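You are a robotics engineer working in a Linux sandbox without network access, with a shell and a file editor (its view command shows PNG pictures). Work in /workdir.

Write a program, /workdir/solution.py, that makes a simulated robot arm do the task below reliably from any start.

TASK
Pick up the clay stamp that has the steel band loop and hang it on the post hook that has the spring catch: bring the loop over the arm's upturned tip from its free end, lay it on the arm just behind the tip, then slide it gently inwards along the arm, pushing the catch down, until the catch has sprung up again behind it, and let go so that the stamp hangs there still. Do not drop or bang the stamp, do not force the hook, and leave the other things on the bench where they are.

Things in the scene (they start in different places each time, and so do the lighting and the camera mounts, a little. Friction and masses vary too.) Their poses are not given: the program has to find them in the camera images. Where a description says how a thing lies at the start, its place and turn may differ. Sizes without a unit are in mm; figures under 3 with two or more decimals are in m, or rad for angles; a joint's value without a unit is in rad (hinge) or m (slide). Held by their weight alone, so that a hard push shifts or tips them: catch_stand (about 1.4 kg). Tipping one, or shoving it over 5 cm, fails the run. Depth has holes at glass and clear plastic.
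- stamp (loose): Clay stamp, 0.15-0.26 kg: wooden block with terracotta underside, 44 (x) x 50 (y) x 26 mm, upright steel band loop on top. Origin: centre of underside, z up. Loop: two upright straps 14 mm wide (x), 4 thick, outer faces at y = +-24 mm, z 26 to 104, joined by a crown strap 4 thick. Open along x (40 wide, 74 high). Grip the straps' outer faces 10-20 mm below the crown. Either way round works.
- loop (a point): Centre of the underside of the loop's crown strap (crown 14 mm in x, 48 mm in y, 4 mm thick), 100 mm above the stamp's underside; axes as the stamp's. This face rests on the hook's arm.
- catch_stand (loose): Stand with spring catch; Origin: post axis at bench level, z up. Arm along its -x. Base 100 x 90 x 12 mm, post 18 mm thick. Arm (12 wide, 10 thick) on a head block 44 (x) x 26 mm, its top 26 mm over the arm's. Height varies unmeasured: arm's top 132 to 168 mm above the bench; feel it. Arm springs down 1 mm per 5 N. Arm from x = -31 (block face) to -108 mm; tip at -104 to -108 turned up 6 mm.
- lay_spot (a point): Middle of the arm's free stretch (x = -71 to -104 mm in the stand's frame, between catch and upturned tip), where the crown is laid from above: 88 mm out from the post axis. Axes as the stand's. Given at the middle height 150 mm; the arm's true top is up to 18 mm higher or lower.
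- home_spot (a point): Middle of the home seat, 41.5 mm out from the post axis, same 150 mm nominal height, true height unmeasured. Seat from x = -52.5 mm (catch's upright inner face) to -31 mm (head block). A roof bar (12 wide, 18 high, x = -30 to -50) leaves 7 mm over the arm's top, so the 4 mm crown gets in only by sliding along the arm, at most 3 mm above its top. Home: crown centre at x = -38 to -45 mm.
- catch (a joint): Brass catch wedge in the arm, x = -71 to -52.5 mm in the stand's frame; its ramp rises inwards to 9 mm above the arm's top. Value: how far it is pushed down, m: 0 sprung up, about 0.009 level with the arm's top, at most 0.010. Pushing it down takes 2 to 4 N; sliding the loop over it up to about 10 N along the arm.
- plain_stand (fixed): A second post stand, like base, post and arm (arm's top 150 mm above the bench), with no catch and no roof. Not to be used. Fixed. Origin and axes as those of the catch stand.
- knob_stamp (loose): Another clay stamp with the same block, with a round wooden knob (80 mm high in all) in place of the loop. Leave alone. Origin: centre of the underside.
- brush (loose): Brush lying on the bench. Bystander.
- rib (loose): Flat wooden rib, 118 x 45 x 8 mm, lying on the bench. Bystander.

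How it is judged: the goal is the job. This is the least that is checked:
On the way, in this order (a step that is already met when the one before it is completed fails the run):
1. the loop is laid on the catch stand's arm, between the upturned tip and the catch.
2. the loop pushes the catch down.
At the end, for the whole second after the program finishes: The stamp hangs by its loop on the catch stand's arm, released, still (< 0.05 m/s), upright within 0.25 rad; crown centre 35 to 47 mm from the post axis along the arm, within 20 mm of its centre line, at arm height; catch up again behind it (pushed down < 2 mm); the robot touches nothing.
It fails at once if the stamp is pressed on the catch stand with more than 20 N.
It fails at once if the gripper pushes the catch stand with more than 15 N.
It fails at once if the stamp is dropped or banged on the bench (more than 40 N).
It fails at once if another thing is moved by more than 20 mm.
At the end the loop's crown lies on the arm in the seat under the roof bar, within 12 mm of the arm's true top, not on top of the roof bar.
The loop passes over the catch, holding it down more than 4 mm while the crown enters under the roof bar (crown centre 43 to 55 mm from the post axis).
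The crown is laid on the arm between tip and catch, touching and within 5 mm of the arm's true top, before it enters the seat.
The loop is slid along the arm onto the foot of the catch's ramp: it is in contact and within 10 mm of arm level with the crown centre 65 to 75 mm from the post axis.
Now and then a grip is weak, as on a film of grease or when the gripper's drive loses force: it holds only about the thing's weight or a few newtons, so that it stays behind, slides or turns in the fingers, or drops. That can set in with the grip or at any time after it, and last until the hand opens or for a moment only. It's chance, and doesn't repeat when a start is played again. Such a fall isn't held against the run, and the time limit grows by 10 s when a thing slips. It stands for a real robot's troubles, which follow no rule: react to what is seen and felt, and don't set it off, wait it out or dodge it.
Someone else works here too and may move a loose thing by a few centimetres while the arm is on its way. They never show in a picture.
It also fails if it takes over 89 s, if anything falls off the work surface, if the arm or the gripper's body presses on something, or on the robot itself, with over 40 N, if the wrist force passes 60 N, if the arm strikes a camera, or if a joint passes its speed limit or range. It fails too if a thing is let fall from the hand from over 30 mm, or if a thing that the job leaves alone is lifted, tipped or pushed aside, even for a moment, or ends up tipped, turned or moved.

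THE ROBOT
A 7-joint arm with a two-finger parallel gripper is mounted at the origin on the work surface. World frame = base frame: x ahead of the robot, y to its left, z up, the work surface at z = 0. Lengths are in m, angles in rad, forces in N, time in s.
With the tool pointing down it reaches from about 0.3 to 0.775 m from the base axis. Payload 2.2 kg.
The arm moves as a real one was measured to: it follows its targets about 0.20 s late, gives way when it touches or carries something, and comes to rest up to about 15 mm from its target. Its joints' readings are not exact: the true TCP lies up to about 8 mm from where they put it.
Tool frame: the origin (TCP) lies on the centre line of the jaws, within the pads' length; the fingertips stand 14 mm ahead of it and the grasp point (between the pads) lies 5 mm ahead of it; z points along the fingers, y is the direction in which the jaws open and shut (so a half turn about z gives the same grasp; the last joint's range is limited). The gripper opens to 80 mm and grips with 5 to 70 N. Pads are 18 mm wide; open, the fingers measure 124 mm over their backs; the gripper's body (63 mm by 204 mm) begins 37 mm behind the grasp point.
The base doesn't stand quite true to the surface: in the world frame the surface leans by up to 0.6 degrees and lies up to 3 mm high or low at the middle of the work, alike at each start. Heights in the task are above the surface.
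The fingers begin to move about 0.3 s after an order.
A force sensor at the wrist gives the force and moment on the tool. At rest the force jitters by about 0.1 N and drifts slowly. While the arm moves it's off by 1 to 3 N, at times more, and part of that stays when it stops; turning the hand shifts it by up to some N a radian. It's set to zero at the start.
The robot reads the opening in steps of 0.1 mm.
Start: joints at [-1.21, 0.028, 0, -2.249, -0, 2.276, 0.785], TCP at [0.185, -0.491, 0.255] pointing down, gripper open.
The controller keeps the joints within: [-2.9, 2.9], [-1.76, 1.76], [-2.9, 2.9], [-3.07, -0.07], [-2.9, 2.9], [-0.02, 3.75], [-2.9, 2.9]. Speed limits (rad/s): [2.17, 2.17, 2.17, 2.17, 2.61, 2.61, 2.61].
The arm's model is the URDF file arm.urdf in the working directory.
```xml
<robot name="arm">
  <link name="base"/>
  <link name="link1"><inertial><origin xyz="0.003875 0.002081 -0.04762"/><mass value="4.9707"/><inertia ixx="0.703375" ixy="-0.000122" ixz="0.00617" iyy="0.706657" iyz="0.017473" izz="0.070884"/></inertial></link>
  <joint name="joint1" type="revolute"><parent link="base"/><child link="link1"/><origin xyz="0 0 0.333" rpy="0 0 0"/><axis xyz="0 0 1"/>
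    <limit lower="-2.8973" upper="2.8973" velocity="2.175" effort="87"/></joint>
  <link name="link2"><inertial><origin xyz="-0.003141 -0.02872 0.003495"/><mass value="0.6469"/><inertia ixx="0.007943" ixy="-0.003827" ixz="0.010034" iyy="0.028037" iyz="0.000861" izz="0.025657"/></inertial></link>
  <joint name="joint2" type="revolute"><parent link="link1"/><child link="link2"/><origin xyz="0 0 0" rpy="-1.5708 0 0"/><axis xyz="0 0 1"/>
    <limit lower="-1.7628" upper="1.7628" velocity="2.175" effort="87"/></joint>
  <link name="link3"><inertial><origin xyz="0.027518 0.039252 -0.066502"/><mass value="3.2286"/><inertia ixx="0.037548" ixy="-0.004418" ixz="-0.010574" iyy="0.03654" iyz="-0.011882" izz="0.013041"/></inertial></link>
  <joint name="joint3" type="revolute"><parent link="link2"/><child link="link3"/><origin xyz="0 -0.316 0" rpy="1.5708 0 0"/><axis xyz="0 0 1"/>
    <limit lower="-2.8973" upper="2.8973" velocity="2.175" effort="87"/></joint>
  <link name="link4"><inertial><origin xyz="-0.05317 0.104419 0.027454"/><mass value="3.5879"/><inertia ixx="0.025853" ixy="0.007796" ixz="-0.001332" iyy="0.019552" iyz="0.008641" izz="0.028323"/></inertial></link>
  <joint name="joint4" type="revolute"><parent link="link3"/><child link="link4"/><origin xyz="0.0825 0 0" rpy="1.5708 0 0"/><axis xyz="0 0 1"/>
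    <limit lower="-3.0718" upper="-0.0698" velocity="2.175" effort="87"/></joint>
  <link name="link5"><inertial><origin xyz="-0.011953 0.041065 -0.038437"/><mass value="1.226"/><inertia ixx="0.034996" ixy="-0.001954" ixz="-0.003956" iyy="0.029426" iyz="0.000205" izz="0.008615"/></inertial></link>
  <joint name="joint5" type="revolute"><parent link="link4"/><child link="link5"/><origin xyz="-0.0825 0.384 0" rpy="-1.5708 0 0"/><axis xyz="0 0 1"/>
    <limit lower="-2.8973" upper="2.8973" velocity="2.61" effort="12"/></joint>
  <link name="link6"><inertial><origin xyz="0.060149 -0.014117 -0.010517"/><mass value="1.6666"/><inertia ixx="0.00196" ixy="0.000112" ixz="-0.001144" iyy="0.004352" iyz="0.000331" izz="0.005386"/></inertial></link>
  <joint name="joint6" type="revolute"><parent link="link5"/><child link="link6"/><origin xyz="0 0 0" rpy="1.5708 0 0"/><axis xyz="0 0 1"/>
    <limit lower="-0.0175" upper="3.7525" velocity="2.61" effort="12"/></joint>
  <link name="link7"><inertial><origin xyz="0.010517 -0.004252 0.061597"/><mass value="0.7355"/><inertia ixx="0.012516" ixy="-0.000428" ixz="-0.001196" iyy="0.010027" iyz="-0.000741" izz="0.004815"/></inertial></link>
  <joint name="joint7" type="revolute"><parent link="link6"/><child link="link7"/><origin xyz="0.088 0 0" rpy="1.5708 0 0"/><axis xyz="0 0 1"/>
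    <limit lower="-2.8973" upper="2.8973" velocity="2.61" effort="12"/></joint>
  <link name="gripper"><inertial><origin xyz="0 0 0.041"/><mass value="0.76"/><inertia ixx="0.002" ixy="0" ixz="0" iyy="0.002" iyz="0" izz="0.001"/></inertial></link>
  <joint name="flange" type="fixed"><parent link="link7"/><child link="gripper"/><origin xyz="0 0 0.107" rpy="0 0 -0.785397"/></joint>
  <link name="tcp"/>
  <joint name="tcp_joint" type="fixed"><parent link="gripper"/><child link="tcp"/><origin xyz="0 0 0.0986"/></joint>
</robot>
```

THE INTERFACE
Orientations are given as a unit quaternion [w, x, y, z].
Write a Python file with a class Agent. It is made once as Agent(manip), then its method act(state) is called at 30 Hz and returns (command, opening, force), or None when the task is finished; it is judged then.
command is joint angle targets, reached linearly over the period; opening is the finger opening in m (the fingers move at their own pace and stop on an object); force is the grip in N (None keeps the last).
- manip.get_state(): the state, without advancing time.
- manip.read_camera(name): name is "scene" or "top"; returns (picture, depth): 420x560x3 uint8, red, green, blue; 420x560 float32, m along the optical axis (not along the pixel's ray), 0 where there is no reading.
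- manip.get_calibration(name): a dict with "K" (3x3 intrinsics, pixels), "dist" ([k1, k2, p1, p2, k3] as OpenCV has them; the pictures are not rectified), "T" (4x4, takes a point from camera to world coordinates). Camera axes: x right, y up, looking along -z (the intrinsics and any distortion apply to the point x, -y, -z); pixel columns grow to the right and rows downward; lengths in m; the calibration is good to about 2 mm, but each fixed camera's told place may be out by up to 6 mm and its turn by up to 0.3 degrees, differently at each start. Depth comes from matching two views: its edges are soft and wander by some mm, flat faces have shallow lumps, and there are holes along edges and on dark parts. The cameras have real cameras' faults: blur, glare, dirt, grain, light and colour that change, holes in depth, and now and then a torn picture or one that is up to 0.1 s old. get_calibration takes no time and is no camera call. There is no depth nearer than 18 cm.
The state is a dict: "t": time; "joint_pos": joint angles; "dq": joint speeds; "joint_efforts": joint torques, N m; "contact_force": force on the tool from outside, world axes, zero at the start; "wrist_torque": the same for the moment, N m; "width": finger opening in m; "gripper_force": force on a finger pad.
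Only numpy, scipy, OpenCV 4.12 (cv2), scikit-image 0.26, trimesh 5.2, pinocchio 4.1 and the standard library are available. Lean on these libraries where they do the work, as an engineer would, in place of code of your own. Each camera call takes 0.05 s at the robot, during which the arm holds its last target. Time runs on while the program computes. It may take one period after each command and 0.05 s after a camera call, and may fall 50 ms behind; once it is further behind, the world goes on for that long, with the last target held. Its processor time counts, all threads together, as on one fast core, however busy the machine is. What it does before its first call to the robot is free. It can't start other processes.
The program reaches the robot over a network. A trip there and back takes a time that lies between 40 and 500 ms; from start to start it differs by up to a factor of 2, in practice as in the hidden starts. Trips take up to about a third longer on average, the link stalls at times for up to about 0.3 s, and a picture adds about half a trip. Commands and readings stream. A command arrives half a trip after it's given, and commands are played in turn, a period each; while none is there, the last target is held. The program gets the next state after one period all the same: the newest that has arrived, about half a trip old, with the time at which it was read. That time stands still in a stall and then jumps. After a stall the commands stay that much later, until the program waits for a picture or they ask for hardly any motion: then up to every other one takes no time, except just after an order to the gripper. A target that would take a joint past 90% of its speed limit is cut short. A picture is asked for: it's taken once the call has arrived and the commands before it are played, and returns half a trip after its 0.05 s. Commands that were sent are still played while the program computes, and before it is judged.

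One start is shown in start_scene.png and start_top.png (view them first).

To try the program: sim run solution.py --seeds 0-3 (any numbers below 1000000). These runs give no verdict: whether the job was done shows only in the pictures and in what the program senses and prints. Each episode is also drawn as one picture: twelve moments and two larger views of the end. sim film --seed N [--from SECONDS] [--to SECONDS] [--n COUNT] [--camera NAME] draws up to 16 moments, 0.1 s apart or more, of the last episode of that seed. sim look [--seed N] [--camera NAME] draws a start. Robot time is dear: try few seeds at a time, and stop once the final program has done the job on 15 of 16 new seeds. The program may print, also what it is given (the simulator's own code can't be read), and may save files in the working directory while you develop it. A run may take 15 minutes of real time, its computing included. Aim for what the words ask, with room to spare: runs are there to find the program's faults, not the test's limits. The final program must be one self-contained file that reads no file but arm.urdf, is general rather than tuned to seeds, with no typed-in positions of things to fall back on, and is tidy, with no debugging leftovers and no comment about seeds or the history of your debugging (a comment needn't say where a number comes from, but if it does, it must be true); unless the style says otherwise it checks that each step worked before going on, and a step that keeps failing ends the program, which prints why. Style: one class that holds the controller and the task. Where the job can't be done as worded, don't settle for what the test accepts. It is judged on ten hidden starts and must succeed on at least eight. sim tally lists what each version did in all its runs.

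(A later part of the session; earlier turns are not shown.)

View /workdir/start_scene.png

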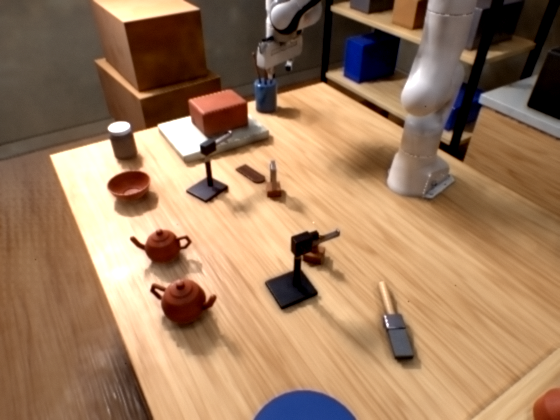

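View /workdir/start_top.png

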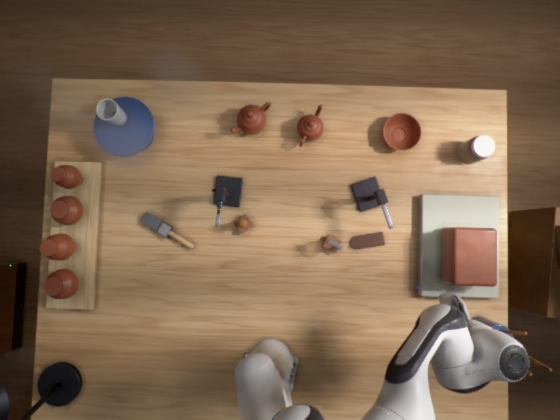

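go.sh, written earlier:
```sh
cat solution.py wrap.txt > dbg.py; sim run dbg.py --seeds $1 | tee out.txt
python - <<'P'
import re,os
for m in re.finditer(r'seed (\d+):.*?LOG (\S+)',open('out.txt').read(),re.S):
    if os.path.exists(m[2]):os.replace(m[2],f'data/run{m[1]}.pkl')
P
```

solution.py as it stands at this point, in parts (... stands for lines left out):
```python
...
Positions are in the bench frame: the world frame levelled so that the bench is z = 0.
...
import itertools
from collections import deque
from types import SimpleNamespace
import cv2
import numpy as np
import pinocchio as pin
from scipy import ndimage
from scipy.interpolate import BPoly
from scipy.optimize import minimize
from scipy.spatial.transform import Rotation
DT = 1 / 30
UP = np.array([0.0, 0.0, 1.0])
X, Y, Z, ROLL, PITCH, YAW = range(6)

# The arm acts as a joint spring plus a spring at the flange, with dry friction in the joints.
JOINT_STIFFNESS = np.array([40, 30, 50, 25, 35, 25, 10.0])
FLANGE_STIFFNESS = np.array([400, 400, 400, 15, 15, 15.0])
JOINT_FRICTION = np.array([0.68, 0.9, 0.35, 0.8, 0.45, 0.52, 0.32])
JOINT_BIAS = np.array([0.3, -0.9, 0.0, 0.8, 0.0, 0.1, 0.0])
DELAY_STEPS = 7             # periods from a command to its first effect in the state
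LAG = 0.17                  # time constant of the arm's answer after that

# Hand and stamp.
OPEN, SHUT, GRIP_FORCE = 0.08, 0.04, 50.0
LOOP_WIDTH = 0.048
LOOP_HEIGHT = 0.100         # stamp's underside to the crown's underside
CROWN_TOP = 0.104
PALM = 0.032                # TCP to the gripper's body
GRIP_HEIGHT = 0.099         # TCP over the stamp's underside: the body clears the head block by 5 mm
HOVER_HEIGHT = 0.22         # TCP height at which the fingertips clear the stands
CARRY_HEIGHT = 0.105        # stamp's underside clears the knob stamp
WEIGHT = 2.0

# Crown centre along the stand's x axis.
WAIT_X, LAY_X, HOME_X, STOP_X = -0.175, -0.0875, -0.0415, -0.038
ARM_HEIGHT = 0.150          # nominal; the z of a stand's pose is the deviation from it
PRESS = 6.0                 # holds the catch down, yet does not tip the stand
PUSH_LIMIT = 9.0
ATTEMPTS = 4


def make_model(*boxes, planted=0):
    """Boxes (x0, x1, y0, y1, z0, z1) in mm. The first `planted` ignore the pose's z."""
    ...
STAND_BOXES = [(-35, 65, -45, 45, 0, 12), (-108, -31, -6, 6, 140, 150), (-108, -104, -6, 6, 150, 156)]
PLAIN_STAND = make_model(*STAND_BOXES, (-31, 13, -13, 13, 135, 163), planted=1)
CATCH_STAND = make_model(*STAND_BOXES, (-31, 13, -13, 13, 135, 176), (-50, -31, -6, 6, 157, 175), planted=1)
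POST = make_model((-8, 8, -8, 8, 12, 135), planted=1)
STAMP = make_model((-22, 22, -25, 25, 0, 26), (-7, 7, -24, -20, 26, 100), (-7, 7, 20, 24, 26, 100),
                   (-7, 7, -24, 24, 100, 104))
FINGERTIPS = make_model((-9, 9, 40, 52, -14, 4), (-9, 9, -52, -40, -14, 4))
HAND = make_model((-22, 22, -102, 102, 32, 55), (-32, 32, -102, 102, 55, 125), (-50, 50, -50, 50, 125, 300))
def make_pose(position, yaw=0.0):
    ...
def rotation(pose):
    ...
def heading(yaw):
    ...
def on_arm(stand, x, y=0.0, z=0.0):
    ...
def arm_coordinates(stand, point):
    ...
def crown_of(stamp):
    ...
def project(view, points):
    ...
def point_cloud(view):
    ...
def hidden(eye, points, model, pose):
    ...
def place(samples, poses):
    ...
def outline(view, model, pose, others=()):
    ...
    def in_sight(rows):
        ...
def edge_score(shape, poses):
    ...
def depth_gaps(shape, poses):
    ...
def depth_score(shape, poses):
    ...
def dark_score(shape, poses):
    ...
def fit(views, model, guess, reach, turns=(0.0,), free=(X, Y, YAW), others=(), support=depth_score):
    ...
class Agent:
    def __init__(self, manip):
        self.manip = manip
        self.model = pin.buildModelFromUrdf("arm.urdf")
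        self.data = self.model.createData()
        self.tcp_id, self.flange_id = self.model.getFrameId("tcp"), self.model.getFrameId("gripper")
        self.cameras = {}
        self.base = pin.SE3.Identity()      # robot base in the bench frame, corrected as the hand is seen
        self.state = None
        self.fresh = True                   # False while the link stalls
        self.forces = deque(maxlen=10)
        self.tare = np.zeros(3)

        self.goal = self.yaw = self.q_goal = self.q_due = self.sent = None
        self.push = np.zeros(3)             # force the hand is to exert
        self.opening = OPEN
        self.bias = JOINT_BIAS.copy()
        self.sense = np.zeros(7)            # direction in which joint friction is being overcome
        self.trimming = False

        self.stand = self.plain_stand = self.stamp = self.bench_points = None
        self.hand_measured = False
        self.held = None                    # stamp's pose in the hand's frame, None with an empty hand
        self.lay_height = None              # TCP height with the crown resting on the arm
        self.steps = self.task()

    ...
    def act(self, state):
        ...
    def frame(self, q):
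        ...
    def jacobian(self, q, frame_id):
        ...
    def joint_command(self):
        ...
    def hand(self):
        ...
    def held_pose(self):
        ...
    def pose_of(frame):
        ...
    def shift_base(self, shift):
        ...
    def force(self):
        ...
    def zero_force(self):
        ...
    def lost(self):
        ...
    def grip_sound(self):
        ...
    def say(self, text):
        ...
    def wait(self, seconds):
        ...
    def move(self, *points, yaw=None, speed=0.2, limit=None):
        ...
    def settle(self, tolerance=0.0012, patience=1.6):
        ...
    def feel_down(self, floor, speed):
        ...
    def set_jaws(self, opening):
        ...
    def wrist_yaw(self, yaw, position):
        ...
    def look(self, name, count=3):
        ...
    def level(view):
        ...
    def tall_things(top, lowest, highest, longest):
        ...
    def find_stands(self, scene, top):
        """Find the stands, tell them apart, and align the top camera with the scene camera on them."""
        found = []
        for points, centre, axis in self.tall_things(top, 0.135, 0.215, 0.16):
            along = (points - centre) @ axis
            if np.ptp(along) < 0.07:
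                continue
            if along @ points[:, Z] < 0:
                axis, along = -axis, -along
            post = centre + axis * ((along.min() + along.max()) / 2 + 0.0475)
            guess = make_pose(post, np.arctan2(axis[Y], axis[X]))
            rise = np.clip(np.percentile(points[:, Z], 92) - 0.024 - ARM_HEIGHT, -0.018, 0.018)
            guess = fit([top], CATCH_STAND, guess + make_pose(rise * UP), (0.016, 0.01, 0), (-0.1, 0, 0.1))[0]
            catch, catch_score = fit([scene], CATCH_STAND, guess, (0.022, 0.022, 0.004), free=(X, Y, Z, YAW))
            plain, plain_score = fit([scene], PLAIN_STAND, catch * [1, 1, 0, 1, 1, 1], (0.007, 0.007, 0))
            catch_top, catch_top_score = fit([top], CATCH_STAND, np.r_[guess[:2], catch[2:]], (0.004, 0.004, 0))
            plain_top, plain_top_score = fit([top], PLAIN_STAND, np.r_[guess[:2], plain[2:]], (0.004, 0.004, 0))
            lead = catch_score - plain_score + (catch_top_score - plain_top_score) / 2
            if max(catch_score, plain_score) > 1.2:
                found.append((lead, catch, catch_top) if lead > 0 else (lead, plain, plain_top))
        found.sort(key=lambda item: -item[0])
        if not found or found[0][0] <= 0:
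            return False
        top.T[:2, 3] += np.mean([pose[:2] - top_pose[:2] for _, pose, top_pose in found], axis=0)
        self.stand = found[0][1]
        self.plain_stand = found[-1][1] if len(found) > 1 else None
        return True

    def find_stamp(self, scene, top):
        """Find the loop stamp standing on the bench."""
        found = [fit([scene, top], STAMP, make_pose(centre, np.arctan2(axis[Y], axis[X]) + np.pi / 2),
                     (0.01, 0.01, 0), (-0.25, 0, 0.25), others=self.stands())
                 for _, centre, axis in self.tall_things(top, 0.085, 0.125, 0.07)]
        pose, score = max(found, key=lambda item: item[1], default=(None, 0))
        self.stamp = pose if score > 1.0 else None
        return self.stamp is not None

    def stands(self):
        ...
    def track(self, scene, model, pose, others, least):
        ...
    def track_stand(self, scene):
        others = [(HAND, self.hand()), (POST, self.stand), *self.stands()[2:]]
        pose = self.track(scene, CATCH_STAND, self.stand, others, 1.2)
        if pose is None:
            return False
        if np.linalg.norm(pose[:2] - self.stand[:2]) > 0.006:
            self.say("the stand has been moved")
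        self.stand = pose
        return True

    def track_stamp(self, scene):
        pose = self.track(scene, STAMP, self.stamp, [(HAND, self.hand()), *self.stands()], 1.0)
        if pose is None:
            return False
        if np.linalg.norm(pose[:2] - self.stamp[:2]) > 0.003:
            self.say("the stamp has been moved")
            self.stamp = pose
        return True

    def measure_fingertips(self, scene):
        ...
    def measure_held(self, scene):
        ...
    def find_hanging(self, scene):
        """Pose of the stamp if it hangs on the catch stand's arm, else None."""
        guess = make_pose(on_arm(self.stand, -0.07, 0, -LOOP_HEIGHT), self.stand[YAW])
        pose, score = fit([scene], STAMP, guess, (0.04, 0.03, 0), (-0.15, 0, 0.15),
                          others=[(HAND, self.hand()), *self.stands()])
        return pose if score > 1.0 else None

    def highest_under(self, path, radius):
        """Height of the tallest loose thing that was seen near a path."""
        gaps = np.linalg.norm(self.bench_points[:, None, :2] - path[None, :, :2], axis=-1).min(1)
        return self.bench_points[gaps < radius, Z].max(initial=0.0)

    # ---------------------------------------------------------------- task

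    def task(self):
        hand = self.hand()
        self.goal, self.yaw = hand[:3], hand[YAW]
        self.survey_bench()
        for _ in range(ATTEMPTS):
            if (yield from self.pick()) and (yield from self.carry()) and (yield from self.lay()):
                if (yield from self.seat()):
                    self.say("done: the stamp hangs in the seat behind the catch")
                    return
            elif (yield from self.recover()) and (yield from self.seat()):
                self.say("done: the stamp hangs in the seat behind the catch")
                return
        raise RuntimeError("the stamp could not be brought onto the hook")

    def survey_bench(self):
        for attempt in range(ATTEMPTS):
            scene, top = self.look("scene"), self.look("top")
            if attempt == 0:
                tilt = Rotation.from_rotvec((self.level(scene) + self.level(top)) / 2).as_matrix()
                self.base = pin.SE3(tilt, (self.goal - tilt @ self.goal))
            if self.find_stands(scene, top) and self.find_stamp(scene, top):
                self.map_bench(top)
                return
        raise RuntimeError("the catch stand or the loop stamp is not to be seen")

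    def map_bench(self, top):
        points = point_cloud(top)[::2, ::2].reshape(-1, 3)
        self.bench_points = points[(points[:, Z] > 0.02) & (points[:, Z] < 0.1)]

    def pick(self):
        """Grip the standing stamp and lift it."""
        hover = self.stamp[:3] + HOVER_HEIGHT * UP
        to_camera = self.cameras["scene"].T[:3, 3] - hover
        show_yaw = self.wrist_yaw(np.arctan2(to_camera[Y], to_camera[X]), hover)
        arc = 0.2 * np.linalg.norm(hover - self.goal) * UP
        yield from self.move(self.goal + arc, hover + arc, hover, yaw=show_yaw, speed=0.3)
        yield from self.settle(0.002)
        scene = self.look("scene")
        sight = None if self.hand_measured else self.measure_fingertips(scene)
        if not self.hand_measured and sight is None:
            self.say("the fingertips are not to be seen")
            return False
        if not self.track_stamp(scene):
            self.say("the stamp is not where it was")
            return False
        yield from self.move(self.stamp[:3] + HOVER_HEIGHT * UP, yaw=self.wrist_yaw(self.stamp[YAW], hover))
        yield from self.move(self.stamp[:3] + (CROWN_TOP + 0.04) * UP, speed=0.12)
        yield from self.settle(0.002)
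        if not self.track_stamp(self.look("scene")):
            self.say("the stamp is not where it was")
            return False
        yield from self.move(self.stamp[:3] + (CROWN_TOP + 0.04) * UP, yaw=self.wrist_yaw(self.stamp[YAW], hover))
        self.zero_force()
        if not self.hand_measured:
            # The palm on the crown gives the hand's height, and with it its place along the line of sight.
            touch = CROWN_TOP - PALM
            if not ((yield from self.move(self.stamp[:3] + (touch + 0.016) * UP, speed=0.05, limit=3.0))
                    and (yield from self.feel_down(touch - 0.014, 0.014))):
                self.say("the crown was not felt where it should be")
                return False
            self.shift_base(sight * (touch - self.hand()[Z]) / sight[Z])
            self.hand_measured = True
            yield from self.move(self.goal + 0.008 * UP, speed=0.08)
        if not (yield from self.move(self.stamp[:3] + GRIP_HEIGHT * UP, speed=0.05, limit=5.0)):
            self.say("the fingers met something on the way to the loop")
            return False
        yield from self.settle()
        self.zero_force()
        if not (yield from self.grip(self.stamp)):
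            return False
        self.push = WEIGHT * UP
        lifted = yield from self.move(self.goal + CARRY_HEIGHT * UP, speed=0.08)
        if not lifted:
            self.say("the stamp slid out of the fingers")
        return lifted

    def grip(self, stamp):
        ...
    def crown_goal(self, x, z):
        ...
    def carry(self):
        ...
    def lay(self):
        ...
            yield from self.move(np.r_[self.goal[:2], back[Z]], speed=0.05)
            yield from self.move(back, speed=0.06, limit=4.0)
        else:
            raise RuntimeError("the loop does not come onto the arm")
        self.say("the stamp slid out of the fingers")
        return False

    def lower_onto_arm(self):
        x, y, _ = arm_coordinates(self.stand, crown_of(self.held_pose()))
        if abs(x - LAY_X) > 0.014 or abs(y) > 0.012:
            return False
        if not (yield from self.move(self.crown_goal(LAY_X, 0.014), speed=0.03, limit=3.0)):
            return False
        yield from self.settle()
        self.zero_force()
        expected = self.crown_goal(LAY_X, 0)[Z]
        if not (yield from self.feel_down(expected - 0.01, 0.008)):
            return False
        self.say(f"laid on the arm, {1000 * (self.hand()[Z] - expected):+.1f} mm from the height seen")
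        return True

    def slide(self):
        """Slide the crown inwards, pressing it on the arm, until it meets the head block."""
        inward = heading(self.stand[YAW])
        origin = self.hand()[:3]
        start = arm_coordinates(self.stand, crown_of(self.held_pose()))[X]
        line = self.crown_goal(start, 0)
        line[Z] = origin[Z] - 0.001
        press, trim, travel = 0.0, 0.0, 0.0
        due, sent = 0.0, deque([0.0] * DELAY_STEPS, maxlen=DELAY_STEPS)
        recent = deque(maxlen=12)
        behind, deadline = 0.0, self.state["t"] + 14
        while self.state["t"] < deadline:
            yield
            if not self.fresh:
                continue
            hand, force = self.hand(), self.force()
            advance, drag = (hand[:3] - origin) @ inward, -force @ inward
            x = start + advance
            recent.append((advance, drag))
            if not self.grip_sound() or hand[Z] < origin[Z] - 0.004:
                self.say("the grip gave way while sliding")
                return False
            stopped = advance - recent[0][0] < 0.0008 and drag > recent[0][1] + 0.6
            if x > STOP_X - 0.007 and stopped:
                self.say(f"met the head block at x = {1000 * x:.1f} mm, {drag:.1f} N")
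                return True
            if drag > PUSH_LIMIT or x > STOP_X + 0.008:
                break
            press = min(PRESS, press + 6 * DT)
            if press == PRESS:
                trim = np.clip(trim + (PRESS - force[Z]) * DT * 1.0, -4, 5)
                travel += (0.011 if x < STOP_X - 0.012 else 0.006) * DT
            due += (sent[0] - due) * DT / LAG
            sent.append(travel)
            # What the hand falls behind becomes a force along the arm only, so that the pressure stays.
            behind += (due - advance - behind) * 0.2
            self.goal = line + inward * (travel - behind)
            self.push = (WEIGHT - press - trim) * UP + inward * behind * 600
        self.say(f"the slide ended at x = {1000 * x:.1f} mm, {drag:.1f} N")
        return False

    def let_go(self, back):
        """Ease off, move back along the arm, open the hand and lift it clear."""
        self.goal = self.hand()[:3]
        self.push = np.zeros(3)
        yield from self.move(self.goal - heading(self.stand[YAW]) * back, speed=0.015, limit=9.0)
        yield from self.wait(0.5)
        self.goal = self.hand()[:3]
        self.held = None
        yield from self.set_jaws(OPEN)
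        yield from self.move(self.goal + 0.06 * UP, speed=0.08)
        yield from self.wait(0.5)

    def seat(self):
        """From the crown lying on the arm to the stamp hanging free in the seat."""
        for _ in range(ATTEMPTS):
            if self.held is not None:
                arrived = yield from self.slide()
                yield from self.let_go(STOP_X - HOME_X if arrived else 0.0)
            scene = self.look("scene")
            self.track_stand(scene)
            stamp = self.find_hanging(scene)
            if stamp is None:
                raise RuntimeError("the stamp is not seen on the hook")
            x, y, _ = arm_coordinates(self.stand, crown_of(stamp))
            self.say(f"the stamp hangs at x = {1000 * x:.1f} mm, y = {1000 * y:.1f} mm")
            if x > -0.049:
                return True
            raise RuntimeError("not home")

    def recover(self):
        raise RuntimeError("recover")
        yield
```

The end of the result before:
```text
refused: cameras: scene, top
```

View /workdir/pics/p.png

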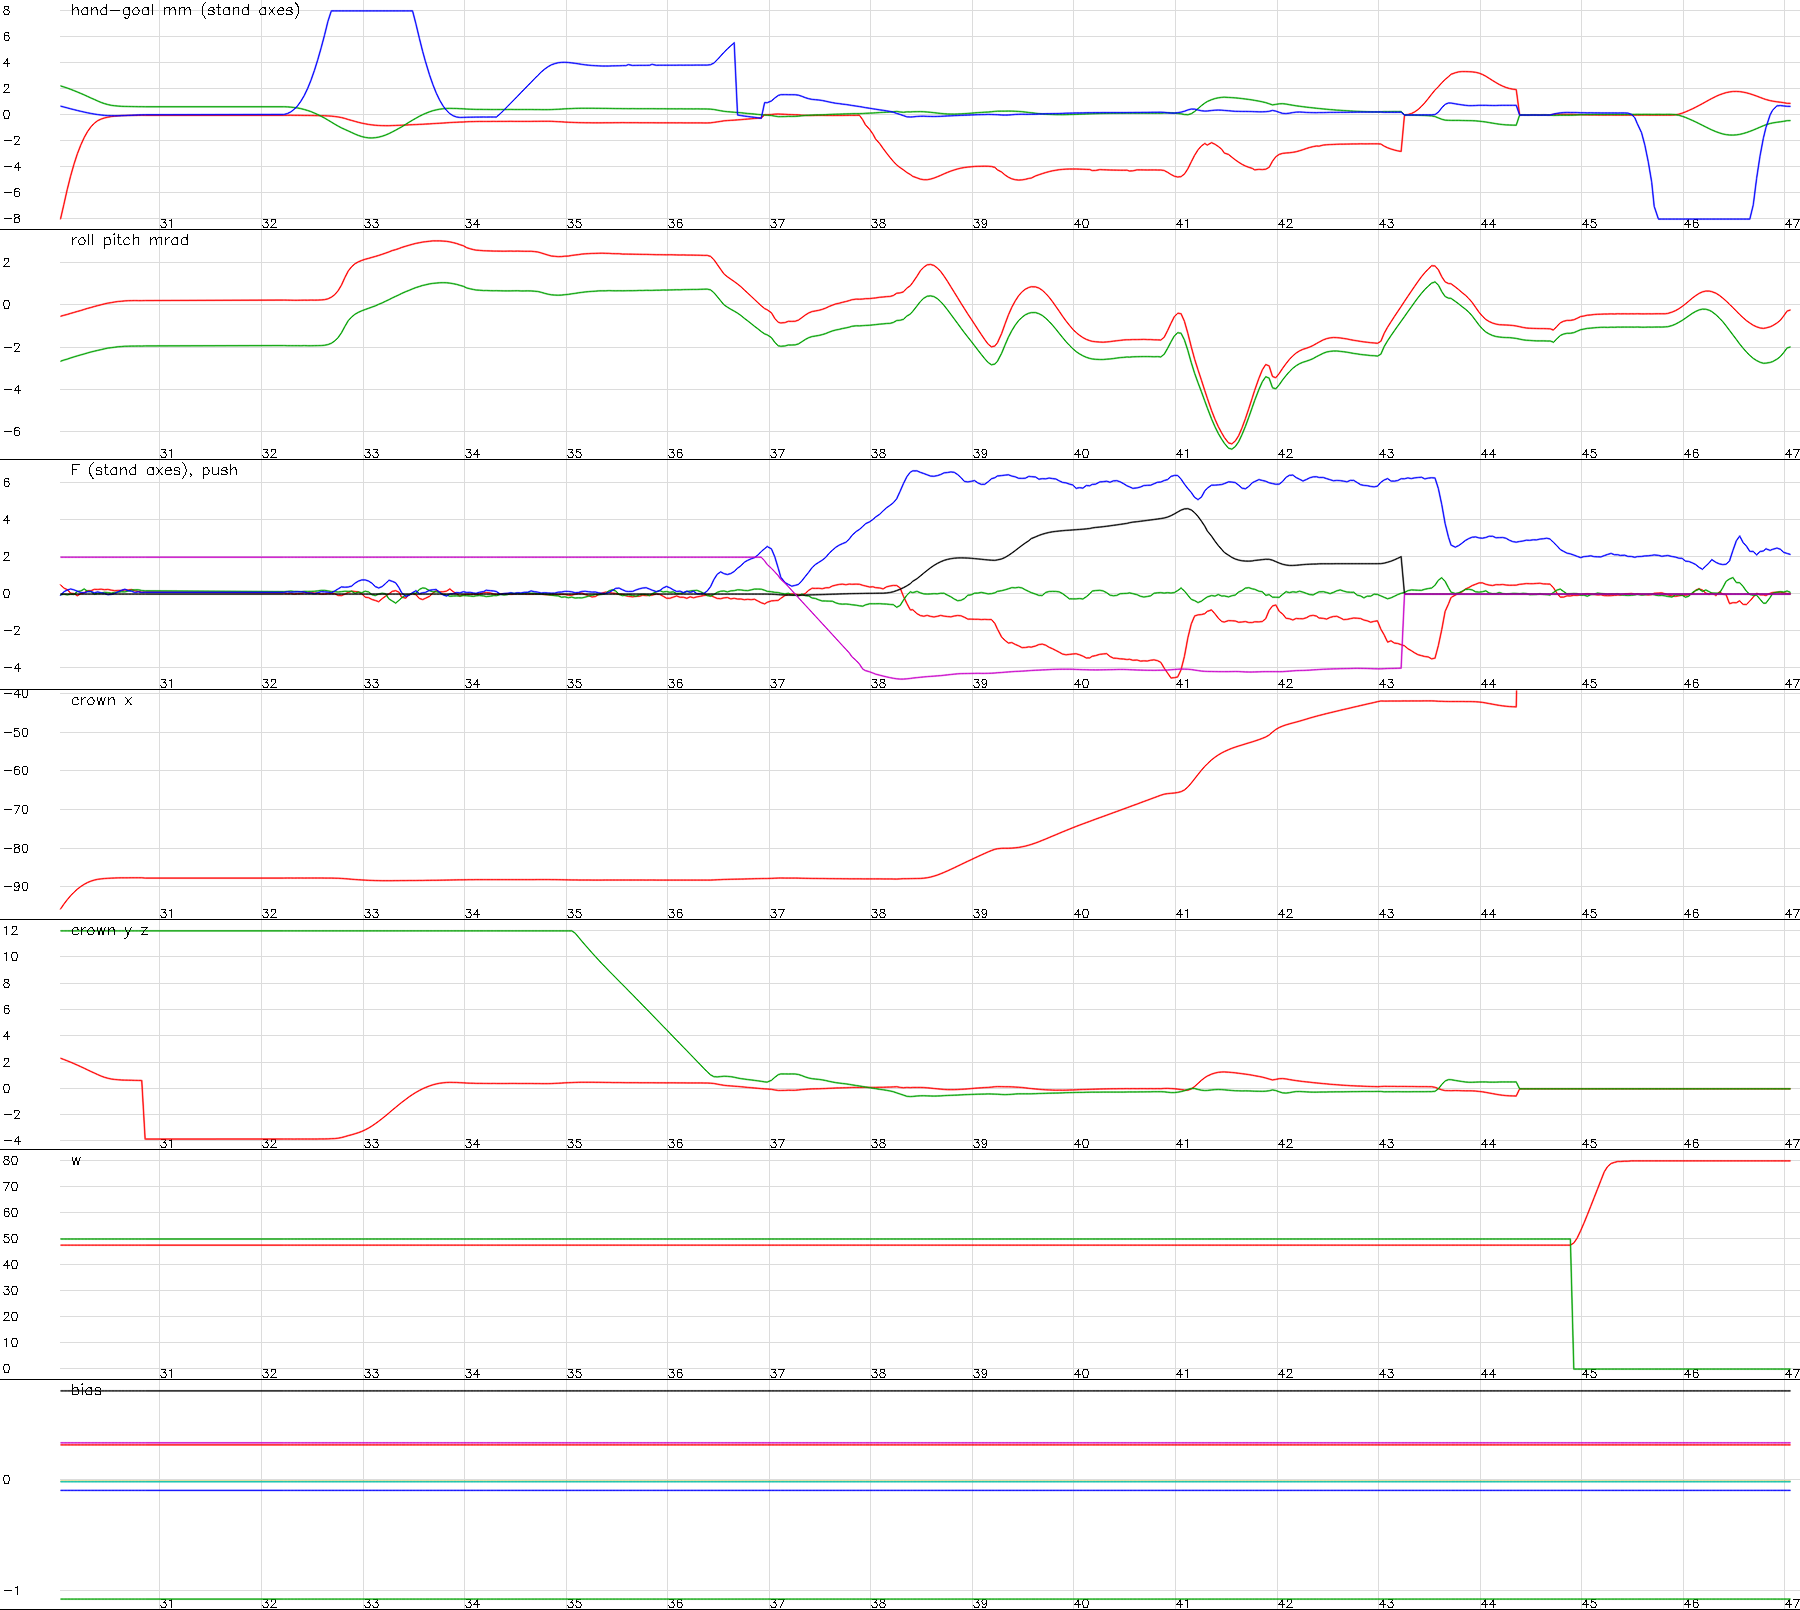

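```bash
cd /workdir; cat > fits.py <<'E'
import pickle,sys,numpy as np
np.set_printoptions(suppress=True,precision=1,linewidth=150)
for s in sys.argv[1:]:
    d=pickle.load(open(f'data/run{s}.pkl','rb'));print('seed',s)
    for t,n,i,g,(p,sc),nv in d['fits']:
        if sc>.9 or t>0:print(f'{t:5.1f} {n:12} pic{i} v{nv}',p[:3]*1e3,round(np.degrees(p[5]),1),round(sc,2),' d',(p-g)[:3]*1e3)
E
python fits.py 0 1
```

```text
seed 0
  0.0 CATCH_STAND  pic1 v1 [ 628.6 -102.6  -11.1] 11.5 1.71  d [-5.1 -0.4  0. ]
  0.0 CATCH_STAND  pic1 v1 [ 616.2 -109.1   -0.7] 9.4 2.09  d [-12.4  -6.5  10.3]
  0.0 PLAIN_STAND  pic1 v1 [ 616.2 -109.1    0. ] 9.7 2.35  d [ 0. -0.  0.]
  0.0 CATCH_STAND  pic1 v1 [ 628.1 -102.1   -0.7] 11.0 1.67  d [-0.5  0.4  0. ]
  0.0 PLAIN_STAND  pic1 v1 [ 628.6 -102.8    0. ] 10.9 1.76  d [-0.  -0.2  0. ]
  0.0 CATCH_STAND  pic1 v1 [621.2 306.4  17.1] -19.1 1.6  d [-1.6  0.9  0. ]
  0.0 CATCH_STAND  pic1 v1 [609.3 302.8  17.8] -19.7 2.18  d [-11.9  -3.6   0.7]
  0.0 PLAIN_STAND  pic1 v1 [610.2 304.8   0. ] -22.0 1.66  d [0.9 2.  0. ]
  0.0 CATCH_STAND  pic1 v1 [621.3 306.4  17.8] -19.1 1.59  d [ 0.1 -0.   0. ]
  0.0 PLAIN_STAND  pic1 v1 [621.9 308.8   0. ] -21.0 1.41  d [0.7 2.4 0. ]
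  0.0 STAMP        pic1 v2 [445.2  83.9   0. ] -86.1 1.66  d [-1.5 -2.7  0. ]
  6.0 FINGERTIPS   pic2 v1 [431.4  84.1 220.7] 52.9 1.94  d [-14.8   0.8   0. ]
  6.0 STAMP        pic2 v1 [445.9  85.4   0. ] -86.4 1.94  d [0.7 1.5 0. ]
  6.0 STAMP        pic2 v1 [445.9  85.4   0. ] -86.4 1.94  d [0.7 1.5 0. ]
  9.9 STAMP        pic3 v1 [445.5  85.1   0. ] -86.3 1.97  d [0.3 1.2 0. ]
  9.9 STAMP        pic3 v1 [445.5  85.1   0. ] -86.3 1.97  d [0.3 1.2 0. ]
 22.6 CATCH_STAND  pic4 v1 [609.2 302.6  17.8] -19.8 2.33  d [-0.2 -0.2  0. ]
 22.6 CATCH_STAND  pic4 v1 [609.2 302.6  17.8] -19.8 2.33  d [-0.2 -0.2  0. ]
 22.6 STAMP        pic4 v1 [442.7 362.6 104.3] 160.2 1.98  d [-0.5  0.3  0. ]
 28.3 CATCH_STAND  pic5 v1 [609.2 302.6  17.8] -19.8 2.32  d [0. 0. 0.]
 28.3 CATCH_STAND  pic5 v1 [609.2 302.6  17.8] -19.8 2.32  d [0. 0. 0.]
 28.3 STAMP        pic5 v1 [527.  331.2  89.8] 160.1 1.97  d [-0.1  0.1  0. ]
 44.2 CATCH_STAND  pic6 v1 [609.3 303.1  17.8] -20.7 2.19  d [0.1 0.5 0. ]
 44.2 CATCH_STAND  pic6 v1 [609.3 303.1  17.8] -20.7 2.19  d [0.1 0.5 0. ]
 44.2 STAMP        pic6 v1 [572.  319.   67.8] -24.3 1.65  d [28.2 -8.8  0. ]
seed 1
  0.0 CATCH_STAND  pic1 v1 [ 614.4 -278.1  -17.5] 17.9 1.72  d [-4.6 -3.8  0. ]
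  0.0 CATCH_STAND  pic1 v1 [ 620.4 -292.7  -17.4] 17.3 2.15  d [  6.  -14.6   0.1]
  0.0 PLAIN_STAND  pic1 v1 [ 620.5 -289.4    0. ] 17.4 1.96  d [0.2 3.4 0. ]
  0.0 CATCH_STAND  pic1 v1 [ 614.4 -278.2  -17.4] 17.8 1.75  d [ 0.  -0.1  0. ]
  0.0 PLAIN_STAND  pic1 v1 [ 614.2 -277.3    0. ] 16.1 1.7  d [-0.1  0.9  0. ]
  0.0 CATCH_STAND  pic1 v1 [623.2 220.2 -10.3] -4.3 1.66  d [-4.   2.7  0. ]
  0.0 CATCH_STAND  pic1 v1 [630.  210.  -12.4] -3.7 1.9  d [  6.8 -10.2  -2.1]
  0.0 PLAIN_STAND  pic1 v1 [629.7 210.    0. ] -3.7 2.26  d [-0.2 -0.   0. ]
  0.0 CATCH_STAND  pic1 v1 [623.3 220.3 -12.4] -4.6 1.66  d [0.1 0.1 0. ]
  0.0 PLAIN_STAND  pic1 v1 [622.9 219.7   0. ] -3.5 1.72  d [-0.3 -0.5  0. ]
  0.0 STAMP        pic1 v2 [545.9 -70.1   0. ] -61.4 1.73  d [-0.   0.5  0. ]
  6.4 FINGERTIPS   pic2 v1 [541.7 -68.  218.6] 63.4 1.55  d [-3.   1.7  0. ]
  6.4 STAMP        pic2 v1 [545.8 -69.9   0. ] -61.7 1.94  d [-0.2  0.2  0. ]
  6.4 STAMP        pic2 v1 [545.8 -69.9   0. ] -61.7 1.94  d [-0.2  0.2  0. ]
 11.4 STAMP        pic3 v1 [545.7 -70.1   0. ] -61.1 1.98  d [-0.3 -0.   0. ]
 11.4 STAMP        pic3 v1 [545.7 -70.1   0. ] -61.1 1.98  d [-0.3 -0.   0. ]
 25.4 CATCH_STAND  pic4 v1 [ 620.3 -293.3  -17.4] 18.7 2.28  d [-0.  -0.6  0. ]
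 25.4 CATCH_STAND  pic4 v1 [ 620.3 -293.3  -17.4] 18.7 2.28  d [-0.  -0.6  0. ]
 25.4 STAMP        pic4 v1 [ 452.  -345.1  104.5] 17.4 1.66  d [-1.4  0.   0. ]
 30.9 CATCH_STAND  pic5 v1 [ 620.1 -293.   -17.4] 16.4 2.22  d [-0.2  0.3  0. ]
 30.9 CATCH_STAND  pic5 v1 [ 620.1 -293.   -17.4] 16.4 2.22  d [-0.2  0.3  0. ]
 30.9 STAMP        pic5 v1 [ 537.4 -321.2   77.6] 18.9 1.6  d [-0.1 -0.5  0. ]
 47.1 CATCH_STAND  pic6 v1 [ 619.9 -293.4  -17.4] 18.1 2.12  d [-0.2 -0.4  0. ]
 47.1 CATCH_STAND  pic6 v1 [ 619.9 -293.4  -17.4] 18.1 2.12  d [-0.2 -0.4  0. ]
 47.1 STAMP        pic6 v1 [ 580.7 -303.5   32.6] 19.5 1.61  d [27.3 11.7  0. ]
```

```bash
cd /workdir; python - <<'E'
s=open('solution.py').read()
def rep(a,b):
    global s
    assert s.count(a)==1,(s.count(a),a);s=s.replace(a,b)
rep("""        self.stand = found[0][1]
""","""        self.stand = fit([scene, top], CATCH_STAND, found[0][1], (0, 0, 0.004), (-0.03, 0, 0.03), (X, Y, Z, YAW))[0]
""")
rep("""        if np.linalg.norm(pose[:2] - self.stand[:2]) > 0.006:
            self.say("the stand has been moved")
        self.stand = pose
""","""        if np.linalg.norm(pose[:2] - self.stand[:2]) > 0.003 or abs(pose[YAW] - self.stand[YAW]) > 0.07:
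            self.say("the stand has been moved")
            self.stand = pose
""")
rep("""        if np.linalg.norm(pose[:2] - self.stamp[:2]) > 0.003:
""","""        if np.linalg.norm(pose[:2] - self.stamp[:2]) > 0.003 or abs(pose[YAW] - self.stamp[YAW]) > 0.15:
""")
rep("*self.stands()], 1.0)","*self.stands()], 1.3)")
rep("others, 1.2)","others, 1.5)")
rep("max(catch_score, plain_score) > 1.2","max(catch_score, plain_score) > 1.4")
rep("self.stamp = pose if score > 1.0 else None","self.stamp = pose if score > 1.1 else None")
rep("""        return pose if score > 1.0 else None

    def highest""","""        return pose if score > 1.25 else None

    def highest""")
rep("""        self.lay_height = None              # TCP height with the crown resting on the arm
""","""        self.hanging = None                 # stamp's pose while it hangs free on the hook
        self.arm_error = 0.0                # felt less seen height of the arm
""")
i=s.index("    def task(self):");j=s.index("    def pick(self):")
s=s[:i]+'''    def task(self):
        hand = self.hand()
        self.goal, self.yaw = hand[:3], hand[YAW]
        self.survey_bench()
        for _ in range(ATTEMPTS):
            if self.hanging is None:
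                on_hook = (yield from self.pick()) and (yield from self.carry()) and (yield from self.lay())
            else:
                on_hook = yield from self.regrip()
            if on_hook:
                yield from self.ease_off((yield from self.slide()))
            yield from self.let_go()
            yield from self.locate_stamp()
            if self.hanging is not None:
                x, y, _ = arm_coordinates(self.stand, crown_of(self.hanging))
                self.say(f"the stamp hangs at x = {1000 * x:.1f} mm, y = {1000 * y:.1f} mm")
                if x > SEAT_X:
                    self.say("done: the stamp hangs in the seat behind the catch")
                    return
        raise RuntimeError(f"the stamp is not in the seat after {ATTEMPTS} attempts")

    def survey_bench(self):
        """Find the stands and the standing stamp, with the arm out of the cameras' way."""
        for _ in range(ATTEMPTS):
            first = not self.cameras
            scene, top = self.look("scene"), self.look("top")
            if first:
                tilt = Rotation.from_rotvec((self.level(scene) + self.level(top)) / 2).as_matrix()
                self.base = pin.SE3(tilt, self.goal - tilt @ self.goal)
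            if self.find_stands(scene, top) and self.find_stamp(scene, top):
                points = point_cloud(top)[::2, ::2].reshape(-1, 3)
                self.bench_points = points[(points[:, Z] > 0.02) & (points[:, Z] < 0.1)]
                return
        raise RuntimeError("no catch stand is to be seen" if self.stand is None
                           else "the loop stamp is not to be seen upright on the bench")

    def locate_stamp(self):
        """With the hand empty, find the stamp: on the hook, on the bench under the hand, or further off."""
        for _ in range(2):
            scene = self.look("scene")
            self.track_stand(scene)
            self.hanging = self.find_hanging(scene)
            if self.hanging is not None:
                return
            self.stamp = make_pose(self.goal * [1, 1, 0], self.yaw)
            if self.track_stamp(scene):
                return
        azimuth = np.arctan2(self.goal[Y], self.goal[X])
        parked = 0.3 * heading(azimuth) + 0.3 * UP
        yield from self.move(np.r_[self.goal[:2], parked[Z]], parked, yaw=self.wrist_yaw(azimuth, parked), speed=0.25)
        yield from self.wait(0.4)
        self.survey_bench()

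'''+s[j:]
rep("WAIT_X, LAY_X, HOME_X, STOP_X = -0.175, -0.0875, -0.0415, -0.038\n","""WAIT_X, LAY_X, HOME_X, STOP_X = -0.175, -0.0875, -0.0415, -0.038
SEAT_X = -0.048             # between the seat and a crown that is stopped by the roof bar's end
""")
i=s.index("    def lower_onto_arm(self):")
s=s[:i]+'''    def lower_onto_arm(self):
        x, y, gap = arm_coordinates(self.stand, crown_of(self.held_pose()))
        if abs(x - LAY_X) > 0.014 or abs(y) > 0.012:
            return False
        if np.hypot(x - LAY_X, y) > 0.0025:
            yield from self.move(self.crown_goal(LAY_X, gap), speed=0.03)
            yield from self.settle()
        self.zero_force()
        expected = self.crown_goal(LAY_X, 0)[Z]
        if not (yield from self.feel_down(expected - 0.01, 0.009)):
            return False
        error = self.hand()[Z] - expected
        self.say(f"laid on the arm, {1000 * error:+.1f} mm from the height seen")
        self.arm_error = np.clip(error, -0.004, 0.003)
        return True

    def regrip(self):
        """Take hold of the stamp where it hangs on the arm."""
        stamp = self.hanging + make_pose(self.arm_error * UP)
        on_catch = arm_coordinates(self.stand, crown_of(stamp))[X] > -0.07
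        stamp[Z] += 0.003 * on_catch
        place_at = crown_of(stamp) + (GRIP_HEIGHT - LOOP_HEIGHT + 0.001) * UP
        yield from self.move(place_at + 0.035 * UP, yaw=self.wrist_yaw(self.stand[YAW], place_at), speed=0.06)
        yield from self.settle()
        self.zero_force()
        if not (yield from self.move(place_at, speed=0.025, limit=3.0)):
            self.say("the fingers met something on the way to the loop")
            return False
        yield from self.settle()
        self.zero_force()
        self.tare -= WEIGHT * UP
        return (yield from self.grip(stamp))

    def slide(self):
        """Slide the crown inwards, pressing it on the arm. True when it has met the head block."""
        inward, sideways = rotation(self.stand).T[:2]
        origin = self.hand()[:3]
        start, off_centre, _ = arm_coordinates(self.stand, crown_of(self.held_pose()))
        floor = min(origin[Z], self.crown_goal(start, self.arm_error)[Z]) - 0.004
        press, trim = WEIGHT, 0.0
        travel, due, behind = 0.0, 0.0, 0.0
        sent, recent = deque([0.0] * DELAY_STEPS, maxlen=DELAY_STEPS), deque(maxlen=15)
        deadline = self.state["t"] + 14
        while True:
            hand, force = self.hand(), self.force()
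            advance, drag = (hand[:3] - origin) @ inward, -force @ inward
            x = start + advance
            recent.append((advance, drag))
            if not self.grip_sound() or hand[Z] < floor:
                self.say("the grip gave way while sliding")
                return False
            if x > SEAT_X and advance - recent[0][0] < 0.0008 and drag > max(recent[0][1] + 1.0, 2.0):
                self.say(f"met the head block at x = {1000 * x:.1f} mm with {drag:.1f} N")
                return True
            if drag > PUSH_LIMIT or x > STOP_X + 0.008 or self.state["t"] > deadline:
                self.say(f"the slide ended at x = {1000 * x:.1f} mm with {drag:.1f} N")
                return False

            # Pressing harder as the drag grows keeps the stand from tipping inwards.
            press += np.clip(max(PRESS, drag + 1) - press, -6 * DT, 6 * DT)
            if press > PRESS - 0.01:
                trim = np.clip(trim + (press - force[Z]) * DT, -3, 3)
                travel += (0.011 if x < STOP_X - 0.012 else 0.006) * DT
            due += (sent[0] - due) * DT / LAG
            sent.append(travel)
            # What the hand falls behind becomes a force along the arm only, so that the pressure stays.
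            behind += (due - advance - behind) * 0.2
            centring = -np.clip(off_centre, -0.4 * travel, 0.4 * travel)
            self.goal = origin + inward * (travel - behind) + sideways * centring - 0.001 * UP
            self.push = (WEIGHT - press - trim) * UP + inward * behind * ARM_STIFFNESS
            yield
            while not self.fresh:
                yield

    def ease_off(self, at_block):
        """Leave the arm only the stamp's weight, and draw the crown off the head block."""
        self.goal, self.push = self.hand()[:3], np.zeros(3)
        if at_block:
            yield from self.move(self.goal + heading(self.stand[YAW]) * (HOME_X - STOP_X), speed=0.015)
        yield from self.wait(0.5)

    def let_go(self):
        """Open the hand and lift it clear."""
        self.goal, self.push, self.held = self.hand()[:3], np.zeros(3), None
        yield from self.set_jaws(OPEN)
        yield from self.move(np.r_[self.goal[:2], max(self.goal[Z] + 0.06, HOVER_HEIGHT)], speed=0.08)
        yield from self.wait(0.5)
'''
rep("JOINT_BIAS = np.array([0.3, -0.9, 0.0, 0.8, 0.0, 0.1, 0.0])\n","JOINT_BIAS = np.array([0.3, -1.0, 0.0, 0.85, 0.15, 0.05, 0.0])\nARM_STIFFNESS = 600         # N/m at the TCP, sideways\n")
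open('solution.py','w').write(s)
w=open('wrap.txt').read()
w=w.replace("    def save(s):","""    def measure_held(s,sc):
        e=s.held_pose();r=super().measure_held(sc)
        sh=outline(sc,STAMP,s.held_pose(),[(HAND,s.hand()),*s.stands()]);sh.faces=sh.faces[sh.faces[:,2]<.027]
        s.say(f'  depth gap {np.nanpercentile(depth_gaps(sh,s.held_pose()[None]),[25,50,75]).round(4)*1e3}');return r
    def save(s):""").replace(" bias {np.round(s.bias,2)}","")
open('wrap.txt','w').write(w)
E
bash go.sh 2-9
```

```text
seed 2: stopped at 61.42 s: the program stopped with an error, or used up its computing time (61.42 s, 3.67 s of it while the program computed)
  peaks (forces smoothed over 0.04 s; joint_speed as a share of its limit): {'wrist_N': 13.41, 'joint_speed': 0.78}; upsets: ['stamp was moved 19 mm at 5.0 s']
  printed:
    Traceback (most recent call last):
      File "/workdir/dbg.py", line 850, in act
        if r is None:s.save();return r
                     ~~~~~~^^
      File "/workdir/dbg.py", line 845, in save
        _pk.dump(dict(log=s.log,pics=s.pics,fits=_fits,stand=s.stand,cal={n:s.manip.get_calibration(n) for n in('scene','top')}),open(s.fn,'wb'))
        ~~~~~~~~^^^^^^^^^^^^^^^^^^^^^^^^^^^^^^^^^^^^^^^^^^^^^^^^^^^^^^^^^^^^^^^^^^^^^^^^^^^^^^^^^^^^^^^^^^^^^^^^^^^^^^^^^^^^^^^^^^^^^^^^^^^^^^^^^
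    OSError: [Errno 27] File too large
    LOG data/r14724_8978.pkl
      6.0 s    shift [-9.   4.7 -0.1]
      6.0 s  the stamp has been moved
     12.8 s  the crown was not felt where it should be
     19.6 s    shift [ 2.7  4.4 -8.3]
     27.2 s  the crown was not felt where it should be
     34.3 s    shift [-1.1  0.3  0.3]
     42.0 s  the crown was not felt where it should be
     49.1 s    shift [ 1.8  0.2 -1.5]
     56.8 s  the crown was not felt where it should be
     59.8 s  giving up: the stamp is not in the seat after 4 attempts
seed 3: ran (52.23 s, 2.02 s of it while the program computed)
  peaks (forces smoothed over 0.04 s; joint_speed as a share of its limit): {'wrist_N': 6.22, 'joint_speed': 0.71}; upsets: ['stamp was moved 25 mm at 4.8 s']
  printed:
    LOG data/r14724_8980.pkl
      6.6 s    shift [-4.1  4.3 -1.6]
      6.6 s  the stamp has been moved
     14.8 s    shift [-1.3 -2.1 -2.2]
     24.5 s    shift [ 0.1 -0.5  0. ]
     24.5 s    depth gap [-4.5 -0.5 11.5]
     31.4 s    shift [-0.7  2.1  0. ]
     31.4 s    depth gap [-8.9 -3.8  2.3]
     39.7 s  laid on the arm, -2.1 mm from the height seen
     45.3 s  met the head block at x = -44.3 mm with 2.9 N
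     49.4 s  the stamp hangs at x = -42.0 mm, y = 1.6 mm
     49.4 s  done: the stamp hangs in the seat behind the catch
seed 4: ran (57.39 s, 2.33 s of it while the program computed)
  peaks (forces smoothed over 0.04 s; joint_speed as a share of its limit): {'wrist_N': 6.23, 'joint_speed': 0.61}
  printed:
    LOG data/r14724_8983.pkl
      6.2 s    shift [-6.1  5.6 -2. ]
     15.6 s    shift [-0.5 -0.7 -0.6]
     23.8 s    shift [-1.4 -1.1  0. ]
     23.8 s    depth gap [-0.5  4.3  9.3]
     29.1 s    shift [-0.5  1.2  0. ]
     29.1 s    depth gap [-0.8  5.7 14.8]
     33.2 s  laid on the arm, +1.2 mm from the height seen
     35.5 s  the grip gave way while sliding
     38.9 s  the stamp hangs at x = -78.5 mm, y = -0.6 mm
     51.0 s  met the head block at x = -38.4 mm with 2.7 N
     54.8 s  the stamp hangs at x = -39.7 mm, y = -0.7 mm
     54.8 s  done: the stamp hangs in the seat behind the catch
seed 5: ran (47.81 s, 1.99 s of it while the program computed)
  peaks (forces smoothed over 0.04 s; joint_speed as a share of its limit): {'wrist_N': 6.24, 'joint_speed': 0.62}
  printed:
    LOG data/r14724_8985.pkl
      6.6 s    shift [-2.   1.7 -0.7]
     16.2 s    shift [-1.3 -2.3 -2.1]
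     25.6 s    shift [1.5 3.7 0. ]
     25.6 s    depth gap [-0.7  3.7 14.3]
     30.8 s    shift [0.6 1.7 0. ]
     30.8 s    depth gap [-6.5  0.5  8.4]
     34.9 s  laid on the arm, +4.2 mm from the height seen
     41.2 s  met the head block at x = -39.5 mm with 3.0 N
     45.0 s  the stamp hangs at x = -40.9 mm, y = -6.7 mm
     45.0 s  done: the stamp hangs in the seat behind the catch
seed 6: ran (50.04 s, 2.05 s of it while the program computed)
  peaks (forces smoothed over 0.04 s; joint_speed as a share of its limit): {'wrist_N': 5.96, 'joint_speed': 0.68}
  printed:
    LOG data/r14769_13371.pkl
      5.8 s    shift [ 1.   1.5 -2.6]
     14.6 s    shift [0.2 0.6 0.4]
     24.0 s    shift [3.5 2.4 0. ]
     24.0 s    depth gap [ 0.7  3.  12. ]
     29.8 s    shift [-0.2  1.2  0. ]
     29.8 s    depth gap [ 1.5  4.7 13.9]
     36.7 s  laid on the arm, -1.0 mm from the height seen
     43.3 s  met the head block at x = -38.3 mm with 2.9 N
     47.4 s  the stamp hangs at x = -40.6 mm, y = -0.4 mm
     47.4 s  done: the stamp hangs in the seat behind the catch
seed 7: ran (52.58 s, 2.03 s of it while the program computed)
  peaks (forces smoothed over 0.04 s; joint_speed as a share of its limit): {'wrist_N': 6.35, 'joint_speed': 0.83}
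  printed:
    LOG data/r14778_14301.pkl
      6.9 s    shift [-9.   8.4 -0.3]
     16.4 s    shift [-1.2 -1.3 -1.5]
     25.7 s    shift [5.  2.7 0. ]
     25.7 s    depth gap [-1.3  3.2 11.5]
     31.6 s    shift [-1.1  1.1  0. ]
     31.6 s    depth gap [-0.1  7.5 27. ]
     38.9 s  laid on the arm, -0.8 mm from the height seen
     45.7 s  met the head block at x = -39.6 mm with 2.7 N
     49.7 s  the stamp hangs at x = -39.5 mm, y = 1.3 mm
     49.7 s  done: the stamp hangs in the seat behind the catch
seed 8: stopped at 54.90 s: the program stopped with an error, or used up its computing time (54.9 s, 3.44 s of it while the program computed)
  peaks (forces smoothed over 0.04 s; joint_speed as a share of its limit): {'wrist_N': 15.12, 'joint_speed': 0.8}; upsets: ['stamp was moved 16 mm at 9.7 s']
  printed:
    Traceback (most recent call last):
      File "/workdir/dbg.py", line 850, in act
        if r is None:s.save();return r
                     ~~~~~~^^
      File "/workdir/dbg.py", line 845, in save
        _pk.dump(dict(log=s.log,pics=s.pics,fits=_fits,stand=s.stand,cal={n:s.manip.get_calibration(n) for n in('scene','top')}),open(s.fn,'wb'))
        ~~~~~~~~^^^^^^^^^^^^^^^^^^^^^^^^^^^^^^^^^^^^^^^^^^^^^^^^^^^^^^^^^^^^^^^^^^^^^^^^^^^^^^^^^^^^^^^^^^^^^^^^^^^^^^^^^^^^^^^^^^^^^^^^^^^^^^^^^
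    OSError: [Errno 27] File too large
    LOG data/r14781_14650.pkl
      7.1 s    shift [ 0.3  4.  -3.7]
     10.8 s  the stamp has been moved
     13.4 s  the crown was not felt where it should be
     16.2 s  the stand has been moved
     16.2 s  the stamp has been moved
     19.1 s    shift [-1.1 -0.4  1.2]
     19.1 s  the stamp has been moved
     23.6 s  the stamp is not where it was
     30.5 s    shift [ 0.1 -0.2  0.1]
     37.1 s  the crown was not felt where it should be
     43.5 s    shift [-0.1  0.1  0. ]
     50.4 s  the crown was not felt where it should be
     53.3 s  the stamp has been moved
     53.3 s  giving up: the stamp is not in the seat after 4 attempts
seed 9: ran (68.14 s, 2.84 s of it while the program computed)
  peaks (forces smoothed over 0.04 s; joint_speed as a share of its limit): {'wrist_N': 6.04, 'joint_speed': 0.71}; upsets: ['stamp was moved 22 mm at 9.5 s']
  printed:
    LOG data/r14783_14876.pkl
      5.6 s    shift [-7.8  3.9 -1. ]
     10.6 s  the stamp has been moved
     15.4 s    shift [-0.1 -0.2 -0.1]
     20.2 s  the stamp slid out of the fingers
     23.3 s  the stamp has been moved
     41.0 s    shift [ 1.2 -0.9  0. ]
     41.0 s    depth gap [-0.3  3.2  8.9]
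     46.5 s    shift [0.3 2.4 0. ]
     46.5 s    depth gap [-0.5  3.6 22.2]
     55.0 s  laid on the arm, -1.9 mm from the height seen
     61.5 s  met the head block at x = -38.7 mm with 2.7 N
     65.4 s  the stamp hangs at x = -38.6 mm, y = 2.3 mm
     65.4 s  done: the stamp hangs in the seat behind the catch
seed 2 drawn, picture: /workdir/pics/film_15_2.png
seed 3 drawn, picture: /workdir/pics/film_15_3.png
seed 4 drawn, picture: /workdir/pics/film_15_4.png
seed 5 drawn, picture: /workdir/pics/film_15_5.png
seed 6 drawn, picture: /workdir/pics/film_15_6.png
seed 7 drawn, picture: /workdir/pics/film_15_7.png
seed 8 drawn, picture: /workdir/pics/film_15_8.png
seed 9 drawn, picture: /workdir/pics/film_15_9.png
8 run
```

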